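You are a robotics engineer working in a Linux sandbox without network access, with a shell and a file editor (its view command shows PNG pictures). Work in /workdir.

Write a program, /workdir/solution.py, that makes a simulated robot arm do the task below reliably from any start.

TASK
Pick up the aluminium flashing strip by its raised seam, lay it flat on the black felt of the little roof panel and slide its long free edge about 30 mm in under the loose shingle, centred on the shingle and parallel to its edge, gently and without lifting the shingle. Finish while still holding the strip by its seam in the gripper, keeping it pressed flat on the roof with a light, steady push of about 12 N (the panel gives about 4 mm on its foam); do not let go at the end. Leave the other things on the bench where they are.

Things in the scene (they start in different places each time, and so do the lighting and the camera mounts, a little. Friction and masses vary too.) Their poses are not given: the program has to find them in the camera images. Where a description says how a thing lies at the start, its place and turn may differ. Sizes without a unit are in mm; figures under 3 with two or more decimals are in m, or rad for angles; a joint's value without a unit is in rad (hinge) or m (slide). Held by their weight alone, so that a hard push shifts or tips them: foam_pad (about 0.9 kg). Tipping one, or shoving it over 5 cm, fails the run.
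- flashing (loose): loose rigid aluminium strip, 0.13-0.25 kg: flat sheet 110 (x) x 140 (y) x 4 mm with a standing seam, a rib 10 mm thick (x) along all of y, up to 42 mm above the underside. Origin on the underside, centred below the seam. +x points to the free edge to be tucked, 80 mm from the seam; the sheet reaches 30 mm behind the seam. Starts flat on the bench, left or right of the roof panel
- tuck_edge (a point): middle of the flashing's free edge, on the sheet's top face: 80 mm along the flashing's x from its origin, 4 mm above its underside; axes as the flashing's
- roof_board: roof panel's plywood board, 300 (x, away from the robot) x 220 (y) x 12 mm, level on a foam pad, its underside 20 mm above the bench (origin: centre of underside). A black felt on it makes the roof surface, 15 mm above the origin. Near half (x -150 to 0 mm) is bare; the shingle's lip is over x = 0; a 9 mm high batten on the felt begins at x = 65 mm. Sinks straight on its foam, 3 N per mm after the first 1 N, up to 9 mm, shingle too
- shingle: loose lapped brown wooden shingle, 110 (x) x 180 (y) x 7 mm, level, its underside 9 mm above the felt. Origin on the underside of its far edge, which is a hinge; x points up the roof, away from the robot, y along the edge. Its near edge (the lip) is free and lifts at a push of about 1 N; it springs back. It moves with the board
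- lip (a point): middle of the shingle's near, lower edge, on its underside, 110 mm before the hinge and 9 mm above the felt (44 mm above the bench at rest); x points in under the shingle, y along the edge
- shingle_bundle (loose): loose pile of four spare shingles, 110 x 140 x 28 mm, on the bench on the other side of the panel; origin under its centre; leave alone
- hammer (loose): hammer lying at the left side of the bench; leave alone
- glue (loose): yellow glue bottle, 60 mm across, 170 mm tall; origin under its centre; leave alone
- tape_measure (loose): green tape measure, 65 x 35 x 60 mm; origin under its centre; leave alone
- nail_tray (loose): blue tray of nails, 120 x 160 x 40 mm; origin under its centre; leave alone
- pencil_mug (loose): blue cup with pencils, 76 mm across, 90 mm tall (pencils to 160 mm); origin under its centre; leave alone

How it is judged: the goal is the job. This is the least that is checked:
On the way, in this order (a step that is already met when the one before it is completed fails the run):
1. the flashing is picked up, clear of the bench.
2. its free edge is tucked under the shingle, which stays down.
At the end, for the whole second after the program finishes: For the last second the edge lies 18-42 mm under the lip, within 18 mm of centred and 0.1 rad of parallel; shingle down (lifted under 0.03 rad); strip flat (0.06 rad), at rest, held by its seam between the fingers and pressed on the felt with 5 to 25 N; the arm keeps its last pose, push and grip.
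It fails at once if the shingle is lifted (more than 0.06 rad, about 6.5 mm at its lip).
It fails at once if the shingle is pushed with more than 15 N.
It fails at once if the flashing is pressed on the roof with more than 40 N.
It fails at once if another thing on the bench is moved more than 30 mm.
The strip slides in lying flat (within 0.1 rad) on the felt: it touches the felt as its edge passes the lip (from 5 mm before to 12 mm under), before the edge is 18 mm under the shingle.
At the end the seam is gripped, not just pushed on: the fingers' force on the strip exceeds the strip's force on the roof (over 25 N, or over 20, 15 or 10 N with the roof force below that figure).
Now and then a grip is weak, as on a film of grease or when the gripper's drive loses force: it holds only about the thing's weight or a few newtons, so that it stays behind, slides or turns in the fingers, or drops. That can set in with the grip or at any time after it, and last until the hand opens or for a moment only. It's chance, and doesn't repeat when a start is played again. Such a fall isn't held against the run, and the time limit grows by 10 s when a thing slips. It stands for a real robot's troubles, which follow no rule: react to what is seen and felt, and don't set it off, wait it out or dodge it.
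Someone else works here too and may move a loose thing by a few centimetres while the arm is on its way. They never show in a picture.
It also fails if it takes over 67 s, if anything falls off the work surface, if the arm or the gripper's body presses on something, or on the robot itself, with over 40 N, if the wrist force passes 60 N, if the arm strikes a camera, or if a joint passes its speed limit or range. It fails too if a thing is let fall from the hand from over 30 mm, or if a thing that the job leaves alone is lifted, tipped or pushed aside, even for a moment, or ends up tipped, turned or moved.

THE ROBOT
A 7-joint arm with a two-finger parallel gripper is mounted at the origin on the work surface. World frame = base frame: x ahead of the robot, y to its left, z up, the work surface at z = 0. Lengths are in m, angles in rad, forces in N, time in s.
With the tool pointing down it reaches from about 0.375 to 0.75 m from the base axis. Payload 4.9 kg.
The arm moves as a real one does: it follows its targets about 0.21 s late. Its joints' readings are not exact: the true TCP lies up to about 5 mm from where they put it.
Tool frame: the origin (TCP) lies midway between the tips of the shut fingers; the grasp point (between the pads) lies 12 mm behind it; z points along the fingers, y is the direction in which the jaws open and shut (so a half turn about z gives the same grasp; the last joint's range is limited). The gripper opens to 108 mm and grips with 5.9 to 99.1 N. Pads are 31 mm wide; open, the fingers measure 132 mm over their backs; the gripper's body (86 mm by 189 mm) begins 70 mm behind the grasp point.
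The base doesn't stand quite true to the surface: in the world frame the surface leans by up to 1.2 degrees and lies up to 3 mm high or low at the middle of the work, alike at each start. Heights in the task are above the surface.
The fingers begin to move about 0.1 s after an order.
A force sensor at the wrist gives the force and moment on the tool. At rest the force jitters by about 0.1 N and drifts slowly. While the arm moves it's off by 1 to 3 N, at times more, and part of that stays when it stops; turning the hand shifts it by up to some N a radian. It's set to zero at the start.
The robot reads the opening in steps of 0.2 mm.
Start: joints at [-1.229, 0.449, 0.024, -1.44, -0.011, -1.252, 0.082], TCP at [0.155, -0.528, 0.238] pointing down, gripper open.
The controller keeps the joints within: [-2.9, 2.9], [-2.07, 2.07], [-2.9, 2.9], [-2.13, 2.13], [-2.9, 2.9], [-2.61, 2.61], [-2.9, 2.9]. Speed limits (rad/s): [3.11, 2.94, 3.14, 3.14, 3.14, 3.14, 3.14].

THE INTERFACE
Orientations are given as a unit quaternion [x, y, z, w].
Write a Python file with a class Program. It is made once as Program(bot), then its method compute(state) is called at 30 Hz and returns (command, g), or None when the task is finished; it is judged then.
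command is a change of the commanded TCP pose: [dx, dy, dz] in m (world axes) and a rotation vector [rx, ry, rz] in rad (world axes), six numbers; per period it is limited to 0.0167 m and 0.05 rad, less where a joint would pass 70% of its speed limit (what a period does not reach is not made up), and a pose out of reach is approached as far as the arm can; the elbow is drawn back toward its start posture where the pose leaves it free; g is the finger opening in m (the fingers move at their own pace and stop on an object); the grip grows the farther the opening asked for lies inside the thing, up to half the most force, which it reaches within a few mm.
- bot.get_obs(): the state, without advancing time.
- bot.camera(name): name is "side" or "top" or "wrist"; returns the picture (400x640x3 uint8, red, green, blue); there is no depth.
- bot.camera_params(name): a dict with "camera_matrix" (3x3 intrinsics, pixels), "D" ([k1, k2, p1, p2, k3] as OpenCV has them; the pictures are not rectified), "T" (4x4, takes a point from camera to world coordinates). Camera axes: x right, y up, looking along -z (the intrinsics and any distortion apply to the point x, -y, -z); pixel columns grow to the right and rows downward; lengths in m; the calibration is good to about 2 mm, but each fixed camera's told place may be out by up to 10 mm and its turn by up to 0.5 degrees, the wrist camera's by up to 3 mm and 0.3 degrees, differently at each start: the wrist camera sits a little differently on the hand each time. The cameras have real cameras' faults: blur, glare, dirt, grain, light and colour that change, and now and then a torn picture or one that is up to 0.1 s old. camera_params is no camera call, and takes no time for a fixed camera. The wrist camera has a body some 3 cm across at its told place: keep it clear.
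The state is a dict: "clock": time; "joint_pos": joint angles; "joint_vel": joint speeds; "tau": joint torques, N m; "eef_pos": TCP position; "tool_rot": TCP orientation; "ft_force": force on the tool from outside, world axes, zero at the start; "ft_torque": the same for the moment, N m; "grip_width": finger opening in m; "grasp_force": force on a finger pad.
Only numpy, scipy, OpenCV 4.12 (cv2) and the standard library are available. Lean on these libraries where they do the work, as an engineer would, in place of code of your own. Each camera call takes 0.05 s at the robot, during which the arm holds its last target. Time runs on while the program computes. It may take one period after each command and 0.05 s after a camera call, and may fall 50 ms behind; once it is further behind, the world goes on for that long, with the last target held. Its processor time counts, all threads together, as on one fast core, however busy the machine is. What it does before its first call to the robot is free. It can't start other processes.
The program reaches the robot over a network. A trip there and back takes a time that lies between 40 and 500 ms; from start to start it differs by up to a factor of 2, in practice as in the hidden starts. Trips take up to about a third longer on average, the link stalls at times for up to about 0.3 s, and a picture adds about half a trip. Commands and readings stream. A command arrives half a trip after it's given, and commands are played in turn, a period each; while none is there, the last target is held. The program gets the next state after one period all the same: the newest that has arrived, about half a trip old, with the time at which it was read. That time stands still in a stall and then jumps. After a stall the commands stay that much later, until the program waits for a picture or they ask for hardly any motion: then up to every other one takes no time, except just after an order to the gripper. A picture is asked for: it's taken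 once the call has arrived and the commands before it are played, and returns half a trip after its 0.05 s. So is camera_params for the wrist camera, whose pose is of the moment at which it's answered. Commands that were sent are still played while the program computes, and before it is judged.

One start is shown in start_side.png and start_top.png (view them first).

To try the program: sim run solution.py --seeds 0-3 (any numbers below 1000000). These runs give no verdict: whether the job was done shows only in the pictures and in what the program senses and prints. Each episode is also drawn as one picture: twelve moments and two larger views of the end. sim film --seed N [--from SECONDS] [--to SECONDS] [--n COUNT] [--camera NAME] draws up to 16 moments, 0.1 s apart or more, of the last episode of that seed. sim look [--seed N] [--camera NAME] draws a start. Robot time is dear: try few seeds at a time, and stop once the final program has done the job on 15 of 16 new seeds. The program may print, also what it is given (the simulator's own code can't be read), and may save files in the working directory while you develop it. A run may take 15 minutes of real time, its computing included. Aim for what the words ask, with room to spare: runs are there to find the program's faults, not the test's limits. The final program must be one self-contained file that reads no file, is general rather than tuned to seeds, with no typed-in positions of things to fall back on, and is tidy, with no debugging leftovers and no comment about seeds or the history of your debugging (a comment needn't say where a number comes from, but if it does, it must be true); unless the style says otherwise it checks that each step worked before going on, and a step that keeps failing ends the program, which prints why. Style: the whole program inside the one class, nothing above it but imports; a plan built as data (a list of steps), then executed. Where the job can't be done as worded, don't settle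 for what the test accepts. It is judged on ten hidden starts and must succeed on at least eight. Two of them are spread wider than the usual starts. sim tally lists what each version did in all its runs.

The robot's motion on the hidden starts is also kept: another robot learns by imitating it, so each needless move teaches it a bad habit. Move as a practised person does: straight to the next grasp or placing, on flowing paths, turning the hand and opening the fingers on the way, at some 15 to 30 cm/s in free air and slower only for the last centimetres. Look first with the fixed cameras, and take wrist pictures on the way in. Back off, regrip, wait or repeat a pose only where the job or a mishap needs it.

View /workdir/start_side.png

View /workdir/start_top.png

```bash
cd /workdir; ls -la; sim --help; sim run --help; sim look --help; sim film --help; nproc; python3 -c "import cv2,scipy,numpy;print(cv2.__version__,scipy.__version__,numpy.__version__)"; python3 -c "import matplotlib"
```

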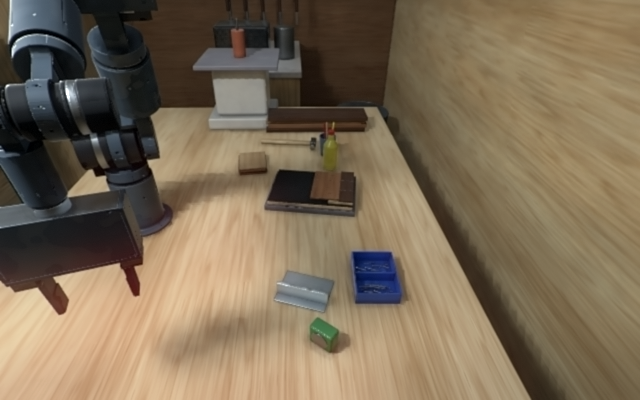

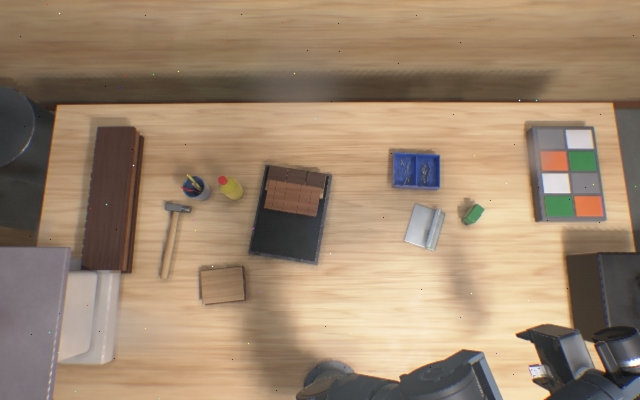

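```text
total 580
drwxr-xr-x  3 agent agent   4096 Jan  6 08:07 .
drwxr-xr-x 23 root  root    4096 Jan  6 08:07 ..
drwxr-xr-x  2 agent agent   4096 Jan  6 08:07 pics
-rw-r--r--  1 agent agent 291958 Jan  1  1970 start_side.png
-rw-r--r--  1 agent agent 283161 Jan  1  1970 start_top.png
usage: sim [-h] {run,look,film,tally} ...

positional arguments:
  {run,look,film,tally}

options:
  -h, --help            show this help message and exit
usage: sim run [-h] [--seeds SEEDS] [--film] program

positional arguments:
  program

options:
  -h, --help     show this help message and exit
  --seeds SEEDS
  --film
usage: sim look [-h] [--seed SEED] [--camera CAMERA]

options:
  -h, --help       show this help message and exit
  --seed SEED
  --camera CAMERA
usage: sim film [-h] [--seed SEED] [--from START] [--to STOP] [--n N]
                [--camera CAMERA]

options:
  -h, --help       show this help message and exit
  --seed SEED
  --from START
  --to STOP
  --n N
  --camera CAMERA
4
4.12.0 1.16.1 2.3.5
Traceback (most recent call last):
  File "<string>", line 1, in <module>
    import matplotlib
ModuleNotFoundError: No module named 'matplotlib'
```

```bash
cd /workdir; for s in 0 1 2 3; do sim look --seed $s; done; sim look --seed 0 --camera wrist; ls -la pics; sim tally
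```

```text
picture: /workdir/pics/look_1.png
picture: /workdir/pics/look_2.png
picture: /workdir/pics/look_3.png
picture: /workdir/pics/look_4.png
picture: /workdir/pics/look_5.png
total 1472
drwxr-xr-x 2 agent agent   4096 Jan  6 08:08 .
drwxr-xr-x 3 agent agent   4096 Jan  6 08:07 ..
-rw-r--r-- 1 agent agent 295944 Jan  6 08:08 look_1.png
-rw-r--r-- 1 agent agent 310456 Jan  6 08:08 look_2.png
-rw-r--r-- 1 agent agent 292827 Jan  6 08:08 look_3.png
-rw-r--r-- 1 agent agent 301309 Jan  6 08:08 look_4.png
-rw-r--r-- 1 agent agent 286781 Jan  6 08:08 look_5.png
no runs yet
```

```bash
cd /workdir; for s in 0 1 2 3 4 5 6 7; do sim look --seed $s --camera top; done; python3 -c "
import cv2,numpy as np
I=[cv2.imread(f'pics/look_{i}.png') for i in range(6,14)]
print(I[0].shape)
cv2.imwrite('m.png',np.vstack([np.hstack(I[i:i+2]) for i in range(0,8,2)]))
I=[cv2.imread(f'pics/look_{i}.png') for i in range(1,5)]
cv2.imwrite('m2.png',np.vstack([np.hstack(I[i:i+2]) for i in range(0,4,2)]))
"
```

View /workdir/m.png

View /workdir/m2.png

View /workdir/pics/look_5.png

```text
picture: /workdir/pics/look_6.png
picture: /workdir/pics/look_7.png
picture: /workdir/pics/look_8.png
picture: /workdir/pics/look_9.png
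picture: /workdir/pics/look_10.png
picture: /workdir/pics/look_11.png
picture: /workdir/pics/look_12.png
picture: /workdir/pics/look_13.png
(400, 640, 3)
```

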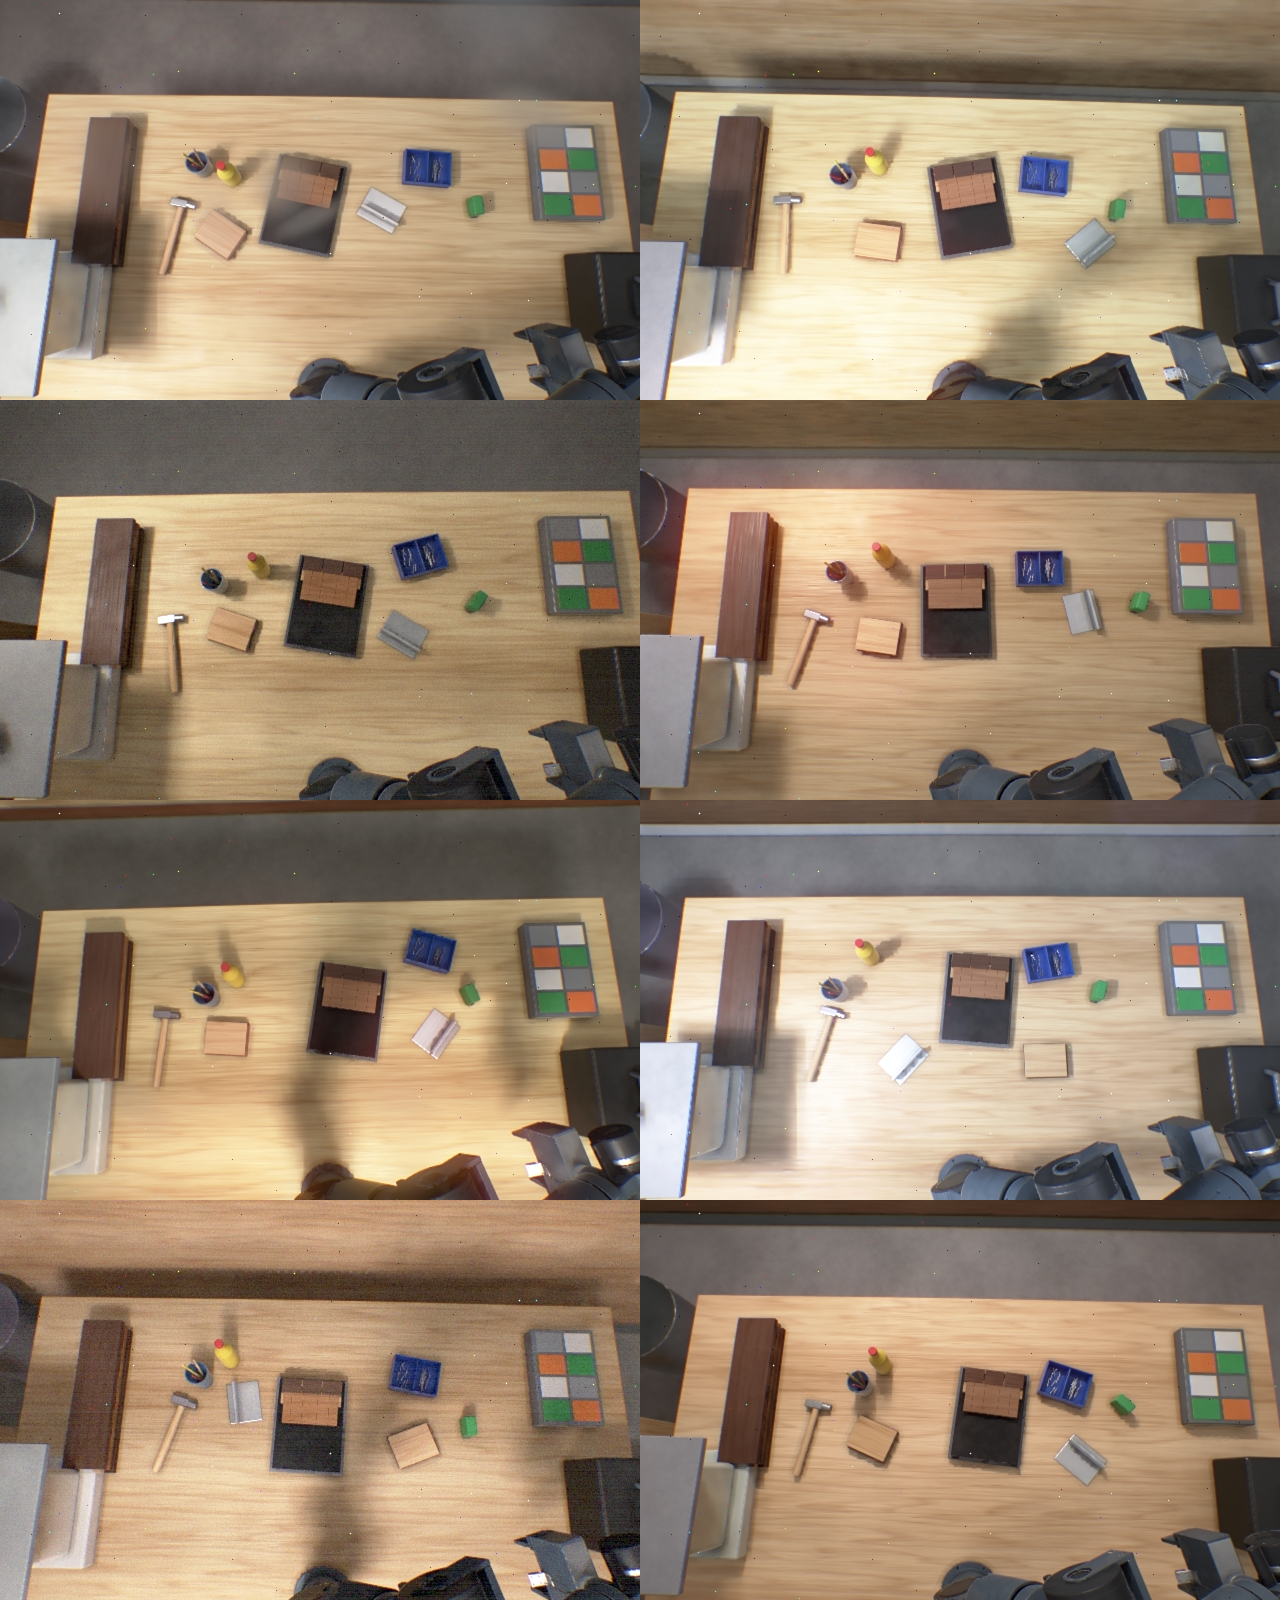

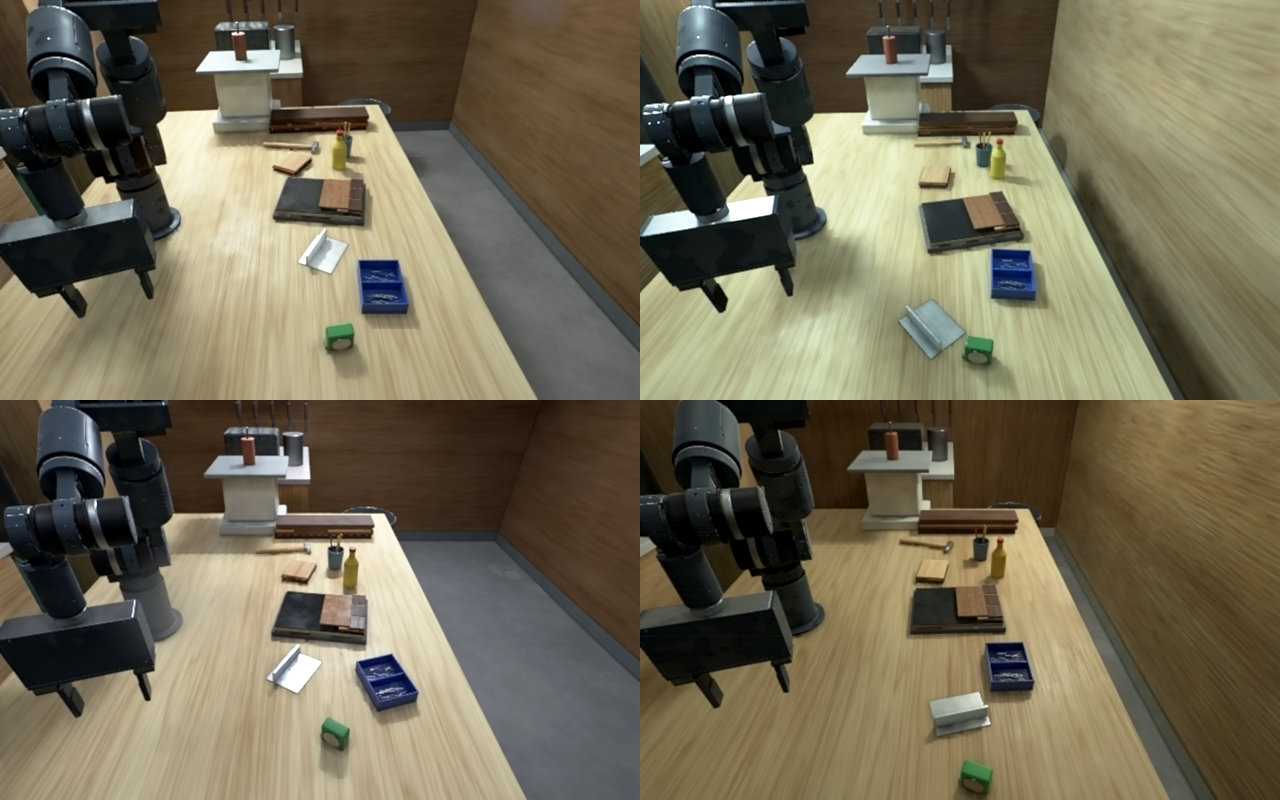

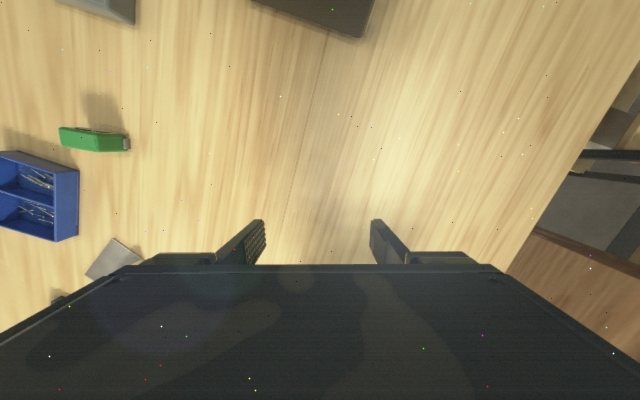

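```bash
cd /workdir; mkdir -p data; cat > probe.py <<'E'
import numpy as np, pickle, time, os
class Program:
    def __init__(s,bot):
        s.bot=bot
    def compute(s,st):
        b=s.bot; d={'st':st}
        for n in ['top','side','wrist']:
            t=b.get_obs()['clock']
            d[n]=b.camera(n); t1=b.get_obs()['clock']; d[n+'_p']=b.camera_params(n)
            print(n,t,t1,b.get_obs()['clock'])
        k=len(os.listdir('/workdir/data'))
        if k==0:
            print(st)
            for n in ['top','side','wrist']: print(d[n+'_p'])
        pickle.dump(d,open(f'/workdir/data/p{time.time():.3f}.pkl','wb'))
E
time sim run probe.py --seeds 0-3; ls data
```

```text
seed 0: ran (2.04 s)
  peaks (forces smoothed over 0.04 s; joint_speed as a share of its limit): {'wrist_N': 0.04, 'joint_speed': 0.0}
  printed:
    top 0.0 0.15 0.15
    side 0.15 0.3833 0.3833
    wrist 0.3833 0.5667 0.6917
    {'clock': 0.0, 'joint_pos': array([-1.22880299,  0.44931787,  0.02435319, -1.44056697, -0.0110527 ,
           -1.25232577,  0.08160431]), 'joint_vel': array([-0.00102991, -0.00053034, -0.00084918, -0.0003517 ,  0.00040673,
            0.00216963,  0.000227  ]), 'tau': array([ 4.43201013e-03, -4.45141006e+01, -2.09243802e+00,  1.46685945e+01,
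           -8.43267317e-01, -7.53530057e-02,  2.44324498e-02]), 'eef_pos': array([ 0.15503425, -0.52749343,  0.23831563]), 'tool_rot': array([ 8.00598886e-01, -5.99200604e-01, -1.82947509e-04, -1.63205494e-04]), 'ft_force': array([0., 0., 0.]), 'ft_torque': array([-0.00186936, -0.00120917, -0.00281181]), 'grasp_force': 0.0, 'grip_width': 0.107484}
    {'camera_matrix': array([[363.125     ,   0.        , 321.375     ],
           [  0.        , 362.15      , 206.90833333],
           [  0.        ,   0.        ,   1.        ]]), 'D': array([-0.05182,  0.05373,  0.00024,  0.00125, -0.01751]), 'T': array([[ 0.00805382,  0.9845445 , -0.17494932,  0.37054661],
           [-0.99991523,  0.0097191 ,  0.00866396,  0.03221335],
           [ 0.01023041,  0.17486471,  0.98453932,  1.23855874],
           [ 0.        ,  0.        ,  0.        ,  1.        ]])}
    {'camera_matrix': array([[356.42222222,   0.        , 319.5       ],
           [  0.        , 356.42222222, 199.5       ],
           [  0.        ,   0.        ,   1.        ]]), 'D': array([-0.05,  0.06,  0.  ,  0.  ,  0.  ]), 'T': array([[ 0.9977757 ,  0.04644208, -0.04782032,  0.51894384],
           [-0.06604751,  0.5916708 , -0.8034696 , -0.98155585],
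           [-0.00902091,  0.80484085,  0.59342213,  0.79376413],
           [ 0.        ,  0.        ,  0.        ,  1.        ]])}
    {'camera_matrix': array([[195.97333333,   0.        , 327.43333333],
           [  0.        , 195.9       , 203.44666667],
           [  0.        ,   0.        ,   1.        ]]), 'D': array([0., 0., 0., 0., 0.]), 'T': array([[-9.59330992e-01,  2.72694247e-01,  7.29513219e-02,
             1.67166937e-01],
           [-2.82282979e-01, -9.26184529e-01, -2.49997075e-01,
            -6.08224824e-01],
           [-6.06378377e-04, -2.60422858e-01,  9.65494468e-01,
             4.27389162e-01],
           [ 0.00000000e+00,  0.00000000e+00,  0.00000000e+00,
             1.00000000e+00]])}
seed 1: ran (2.42 s)
  peaks (forces smoothed over 0.04 s; joint_speed as a share of its limit): {'wrist_N': 0.04, 'joint_speed': 0.0}
  printed:
    top 0.0 0.225 0.225
    side 0.225 0.55 0.55
    wrist 0.55 0.8583 1.025
seed 2: ran (2.13 s)
  peaks (forces smoothed over 0.04 s; joint_speed as a share of its limit): {'wrist_N': 0.04, 'joint_speed': 0.0}
  printed:
    top 0.0 0.175 0.175
    side 0.175 0.4167 0.4167
    wrist 0.4167 0.6417 0.7667
seed 3: ran (2.51 s)
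  peaks (forces smoothed over 0.04 s; joint_speed as a share of its limit): {'wrist_N': 0.04, 'joint_speed': 0.0}
  printed:
    top 0.0 0.225 0.225
    side 0.225 0.5583 0.5583
    wrist 0.5583 0.9 1.1167
4 run
p1799222924.522.pkl
p1799222924.532.pkl
p1799222924.629.pkl
p1799222924.683.pkl

real	0m2.788s
user	0m0.022s
sys	0m0.005s
```

```bash
cd /workdir; cat > a.py <<'E'
import pickle,glob,numpy as np,cv2
from scipy.spatial.transform import Rotation as R
np.set_printoptions(precision=4,suppress=True)
for f in sorted(glob.glob('data/p*.pkl')):
    d=pickle.load(open(f,'rb')); st=d['st']
    H=np.eye(4);H[:3,:3]=R.from_quat(st['tool_rot']).as_matrix();H[:3,3]=st['eef_pos']
    print(np.linalg.inv(H)@d['wrist_p']['T']); print(d['wrist_p']['camera_matrix'].ravel(), d['top_p']['T'][:3,3],d['side_p']['T'][:3,3])
print(H)
E
python3 a.py; sed -i "s/\['top','side','wrist'\]/['top','side']/; /print(n,t/d" probe.py; sim run probe.py --seeds 4-23 | grep -c ran; ls pics
```

```text
[[ 0.0004  0.9656  0.26    0.0808]
 [ 1.     -0.0005  0.0004  0.0111]
 [ 0.0006  0.26   -0.9656 -0.1891]
 [ 0.      0.      0.      1.    ]]
[195.9733   0.     327.4333   0.     195.9    203.4467   0.       0.
   1.    ] [0.3705 0.0322 1.2386] [ 0.5189 -0.9816  0.7938]
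[[ 0.0004  0.9656  0.26    0.0808]
 [ 1.     -0.0005  0.0005  0.0111]
 [ 0.0006  0.26   -0.9656 -0.1891]
 [ 0.      0.      0.      1.    ]]
[195.9733   0.     327.4333   0.     195.9    203.4467   0.       0.
   1.    ] [0.3664 0.0237 1.223 ] [ 0.5216 -0.9711  0.7988]
[[ 0.0004  0.9656  0.26    0.0808]
 [ 1.     -0.0005  0.0004  0.0111]
 [ 0.0006  0.26   -0.9656 -0.1891]
 [ 0.      0.      0.      1.    ]]
[195.9733   0.     327.4333   0.     195.9    203.4467   0.       0.
   1.    ] [0.3946 0.0207 1.2553] [ 0.5363 -0.9673  0.7884]
[[ 0.0004  0.9656  0.26    0.0808]
 [ 1.     -0.0005  0.0004  0.0111]
 [ 0.0006  0.26   -0.9656 -0.1891]
 [ 0.      0.      0.      1.    ]]
[195.9733   0.     327.4333   0.     195.9    203.4467   0.       0.
   1.    ] [0.3651 0.0542 1.217 ] [ 0.5356 -0.9846  0.7902]
[[ 0.2819 -0.9594 -0.0001  0.155 ]
 [-0.9594 -0.2819  0.0005 -0.5275]
 [-0.0005 -0.     -1.      0.2383]
 [ 0.      0.      0.      1.    ]]
20
look_1.png
look_10.png
look_11.png
look_12.png
look_13.png
look_2.png
look_3.png
look_4.png
look_5.png
look_6.png
look_7.png
look_8.png
look_9.png
```

```bash
cd /workdir; cat > util.py <<'E'
import pickle,glob,numpy as np,cv2
from scipy.spatial.transform import Rotation as R
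np.set_printoptions(precision=4,suppress=True,linewidth=160)
def load(): return [pickle.load(open(f,'rb')) for f in sorted(glob.glob('data/p*.pkl'))]
def proj(p,P):
    T=p['T'];c=(P.reshape(-1,3)-T[:3,3])@T[:3,:3]*[1,-1,-1]
    return cv2.projectPoints(c,np.zeros(3),np.zeros(3),p['camera_matrix'],p['D'])[0].reshape(P.shape[:-1]+(2,))
def rect(im,p,z,xr=(.25,.85),yr=(-.6,.6),res=.002):
    xs=np.arange(xr[1],xr[0],-res);ys=np.arange(yr[1],yr[0],-res)
    X,Y=np.meshgrid(xs,ys,indexing='ij')
    uv=proj(p,np.stack([X,Y,0*X+z],-1)).astype(np.float32)
    return cv2.remap(im,uv[...,0],uv[...,1],cv2.INTER_CUBIC)
def mont(I,n,f):
    I=list(I)
    while len(I)%n: I.append(0*I[0])
    cv2.imwrite(f,np.vstack([np.hstack(I[i:i+n]) for i in range(0,len(I),n)])[...,::-1])
E
python3 -c "
from util import *
D=load()
mont([rect(d['top'],d['top_p'],0) for d in D[:12]],3,'m.png')
mont([rect(d['top'],d['top_p'],0) for d in D[12:]],3,'m2.png')
"
```

View /workdir/m.png

View /workdir/m2.png

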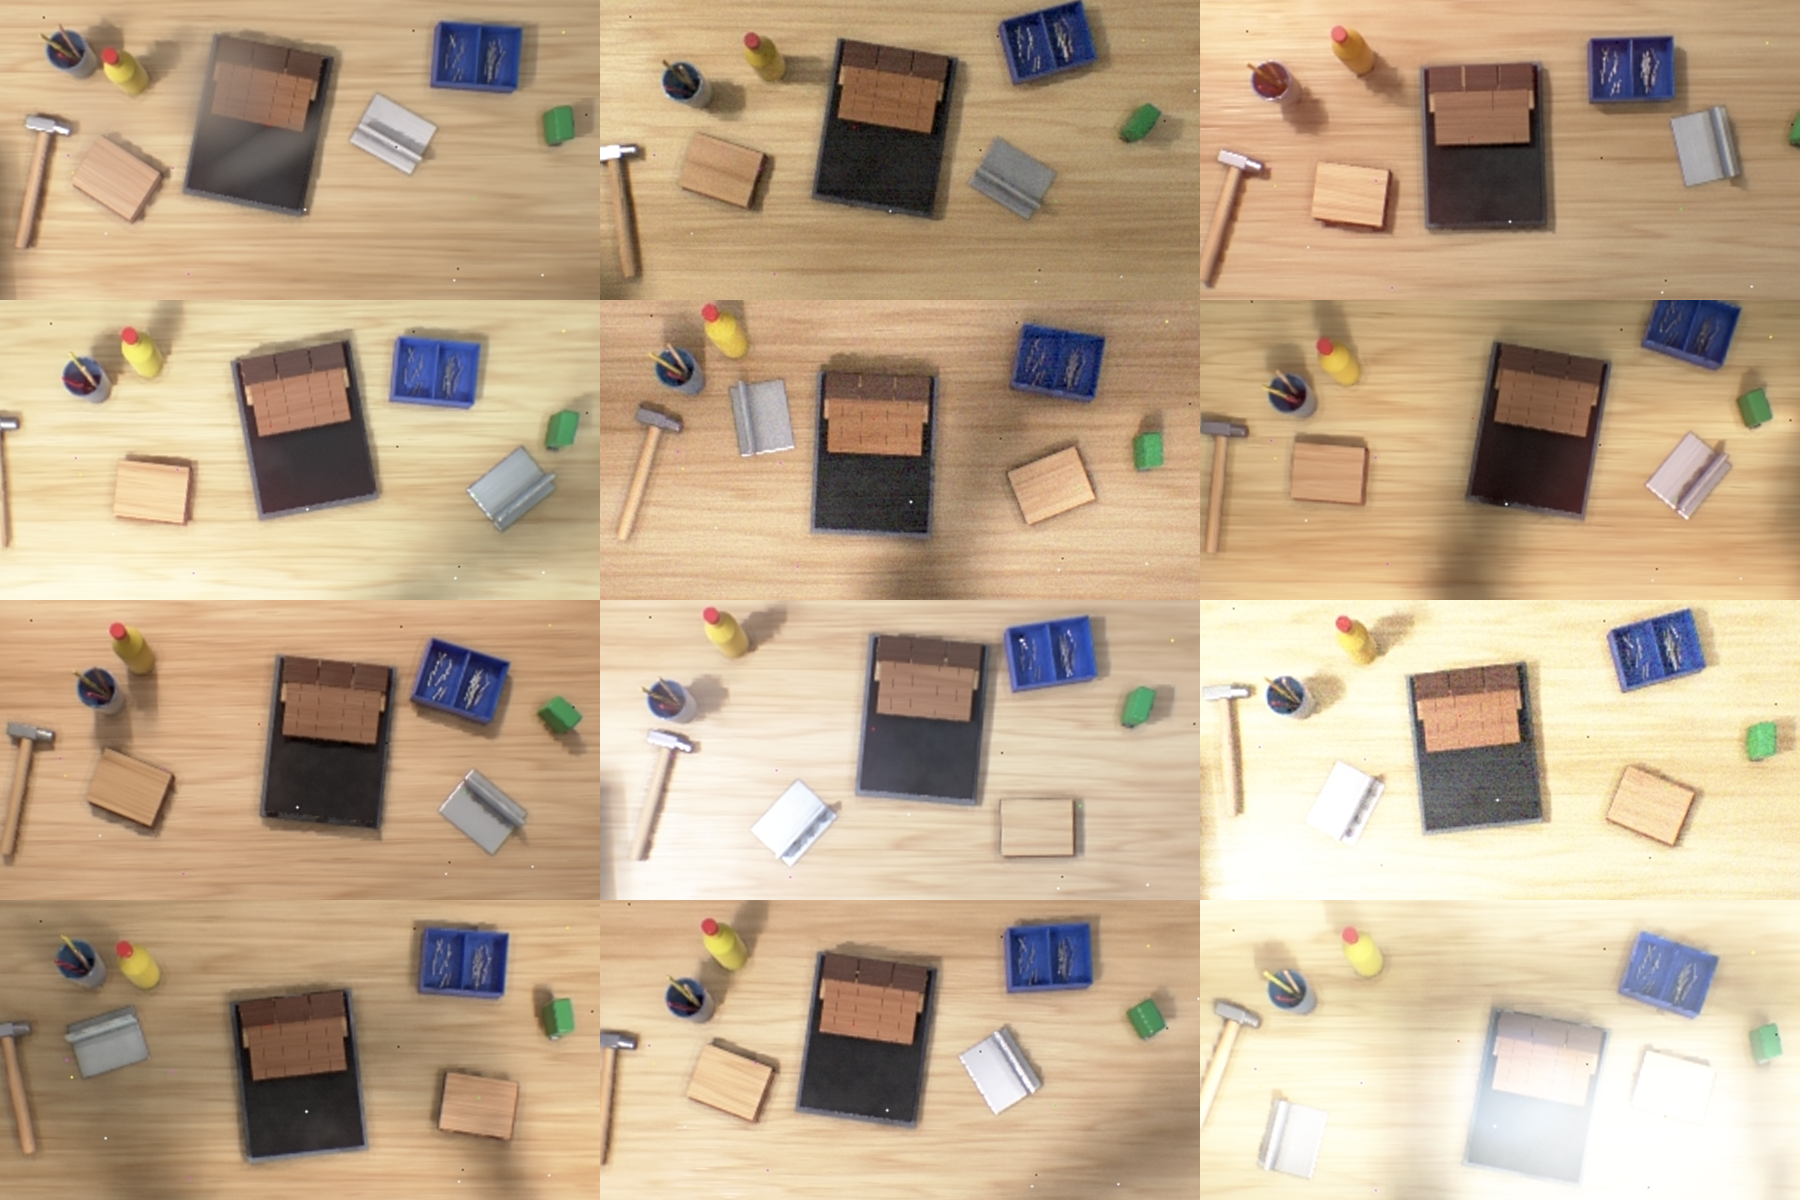

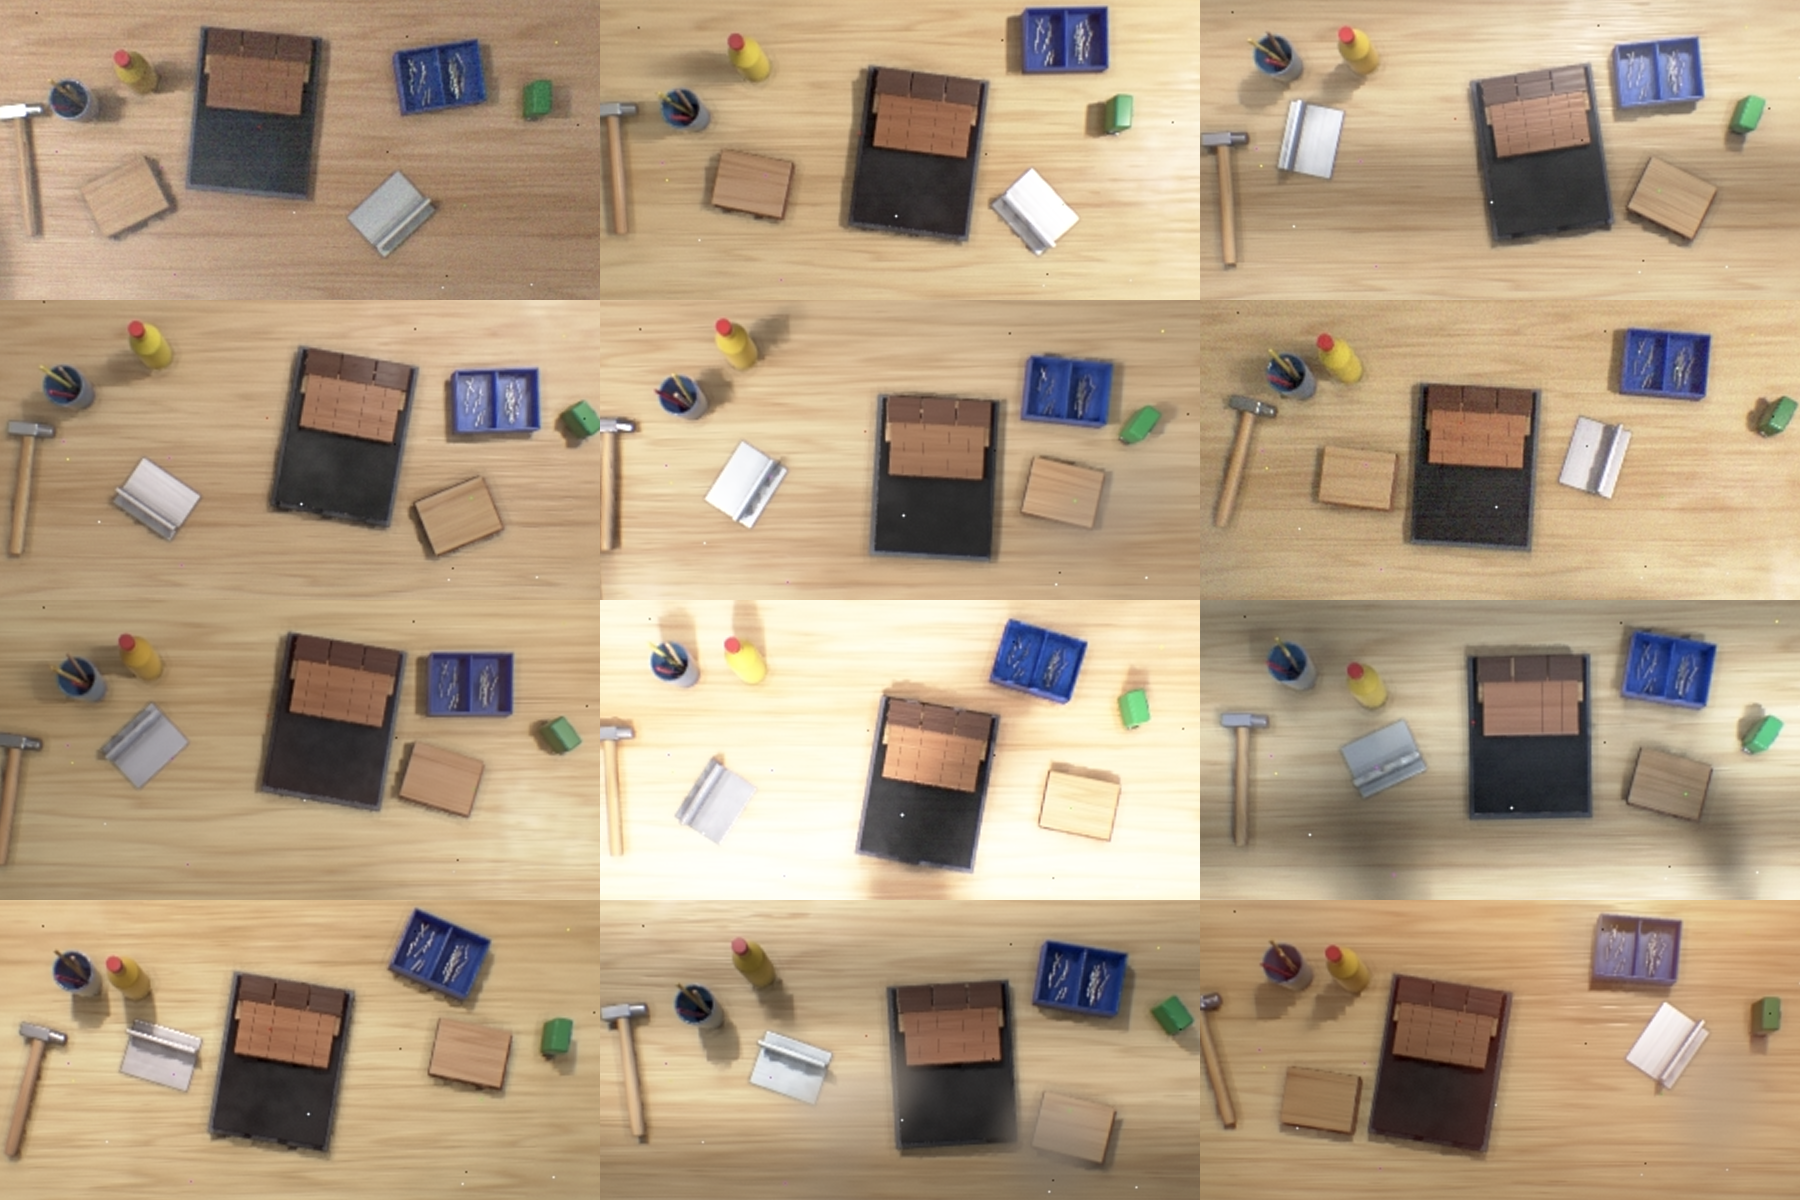

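```bash
cd /workdir; python3 -c "
from util import *
D=load()
mont([rect(d['side'],d['side_p'],0) for d in D[:12]],3,'m.png')
mont([cv2.resize(D[i]['side'][100:380,180:460],None,fx=3,fy=3,interpolation=cv2.INTER_CUBIC) for i in (0,4,8,11)],2,'m2.png')
"
```

View /workdir/m.png

View /workdir/m2.png

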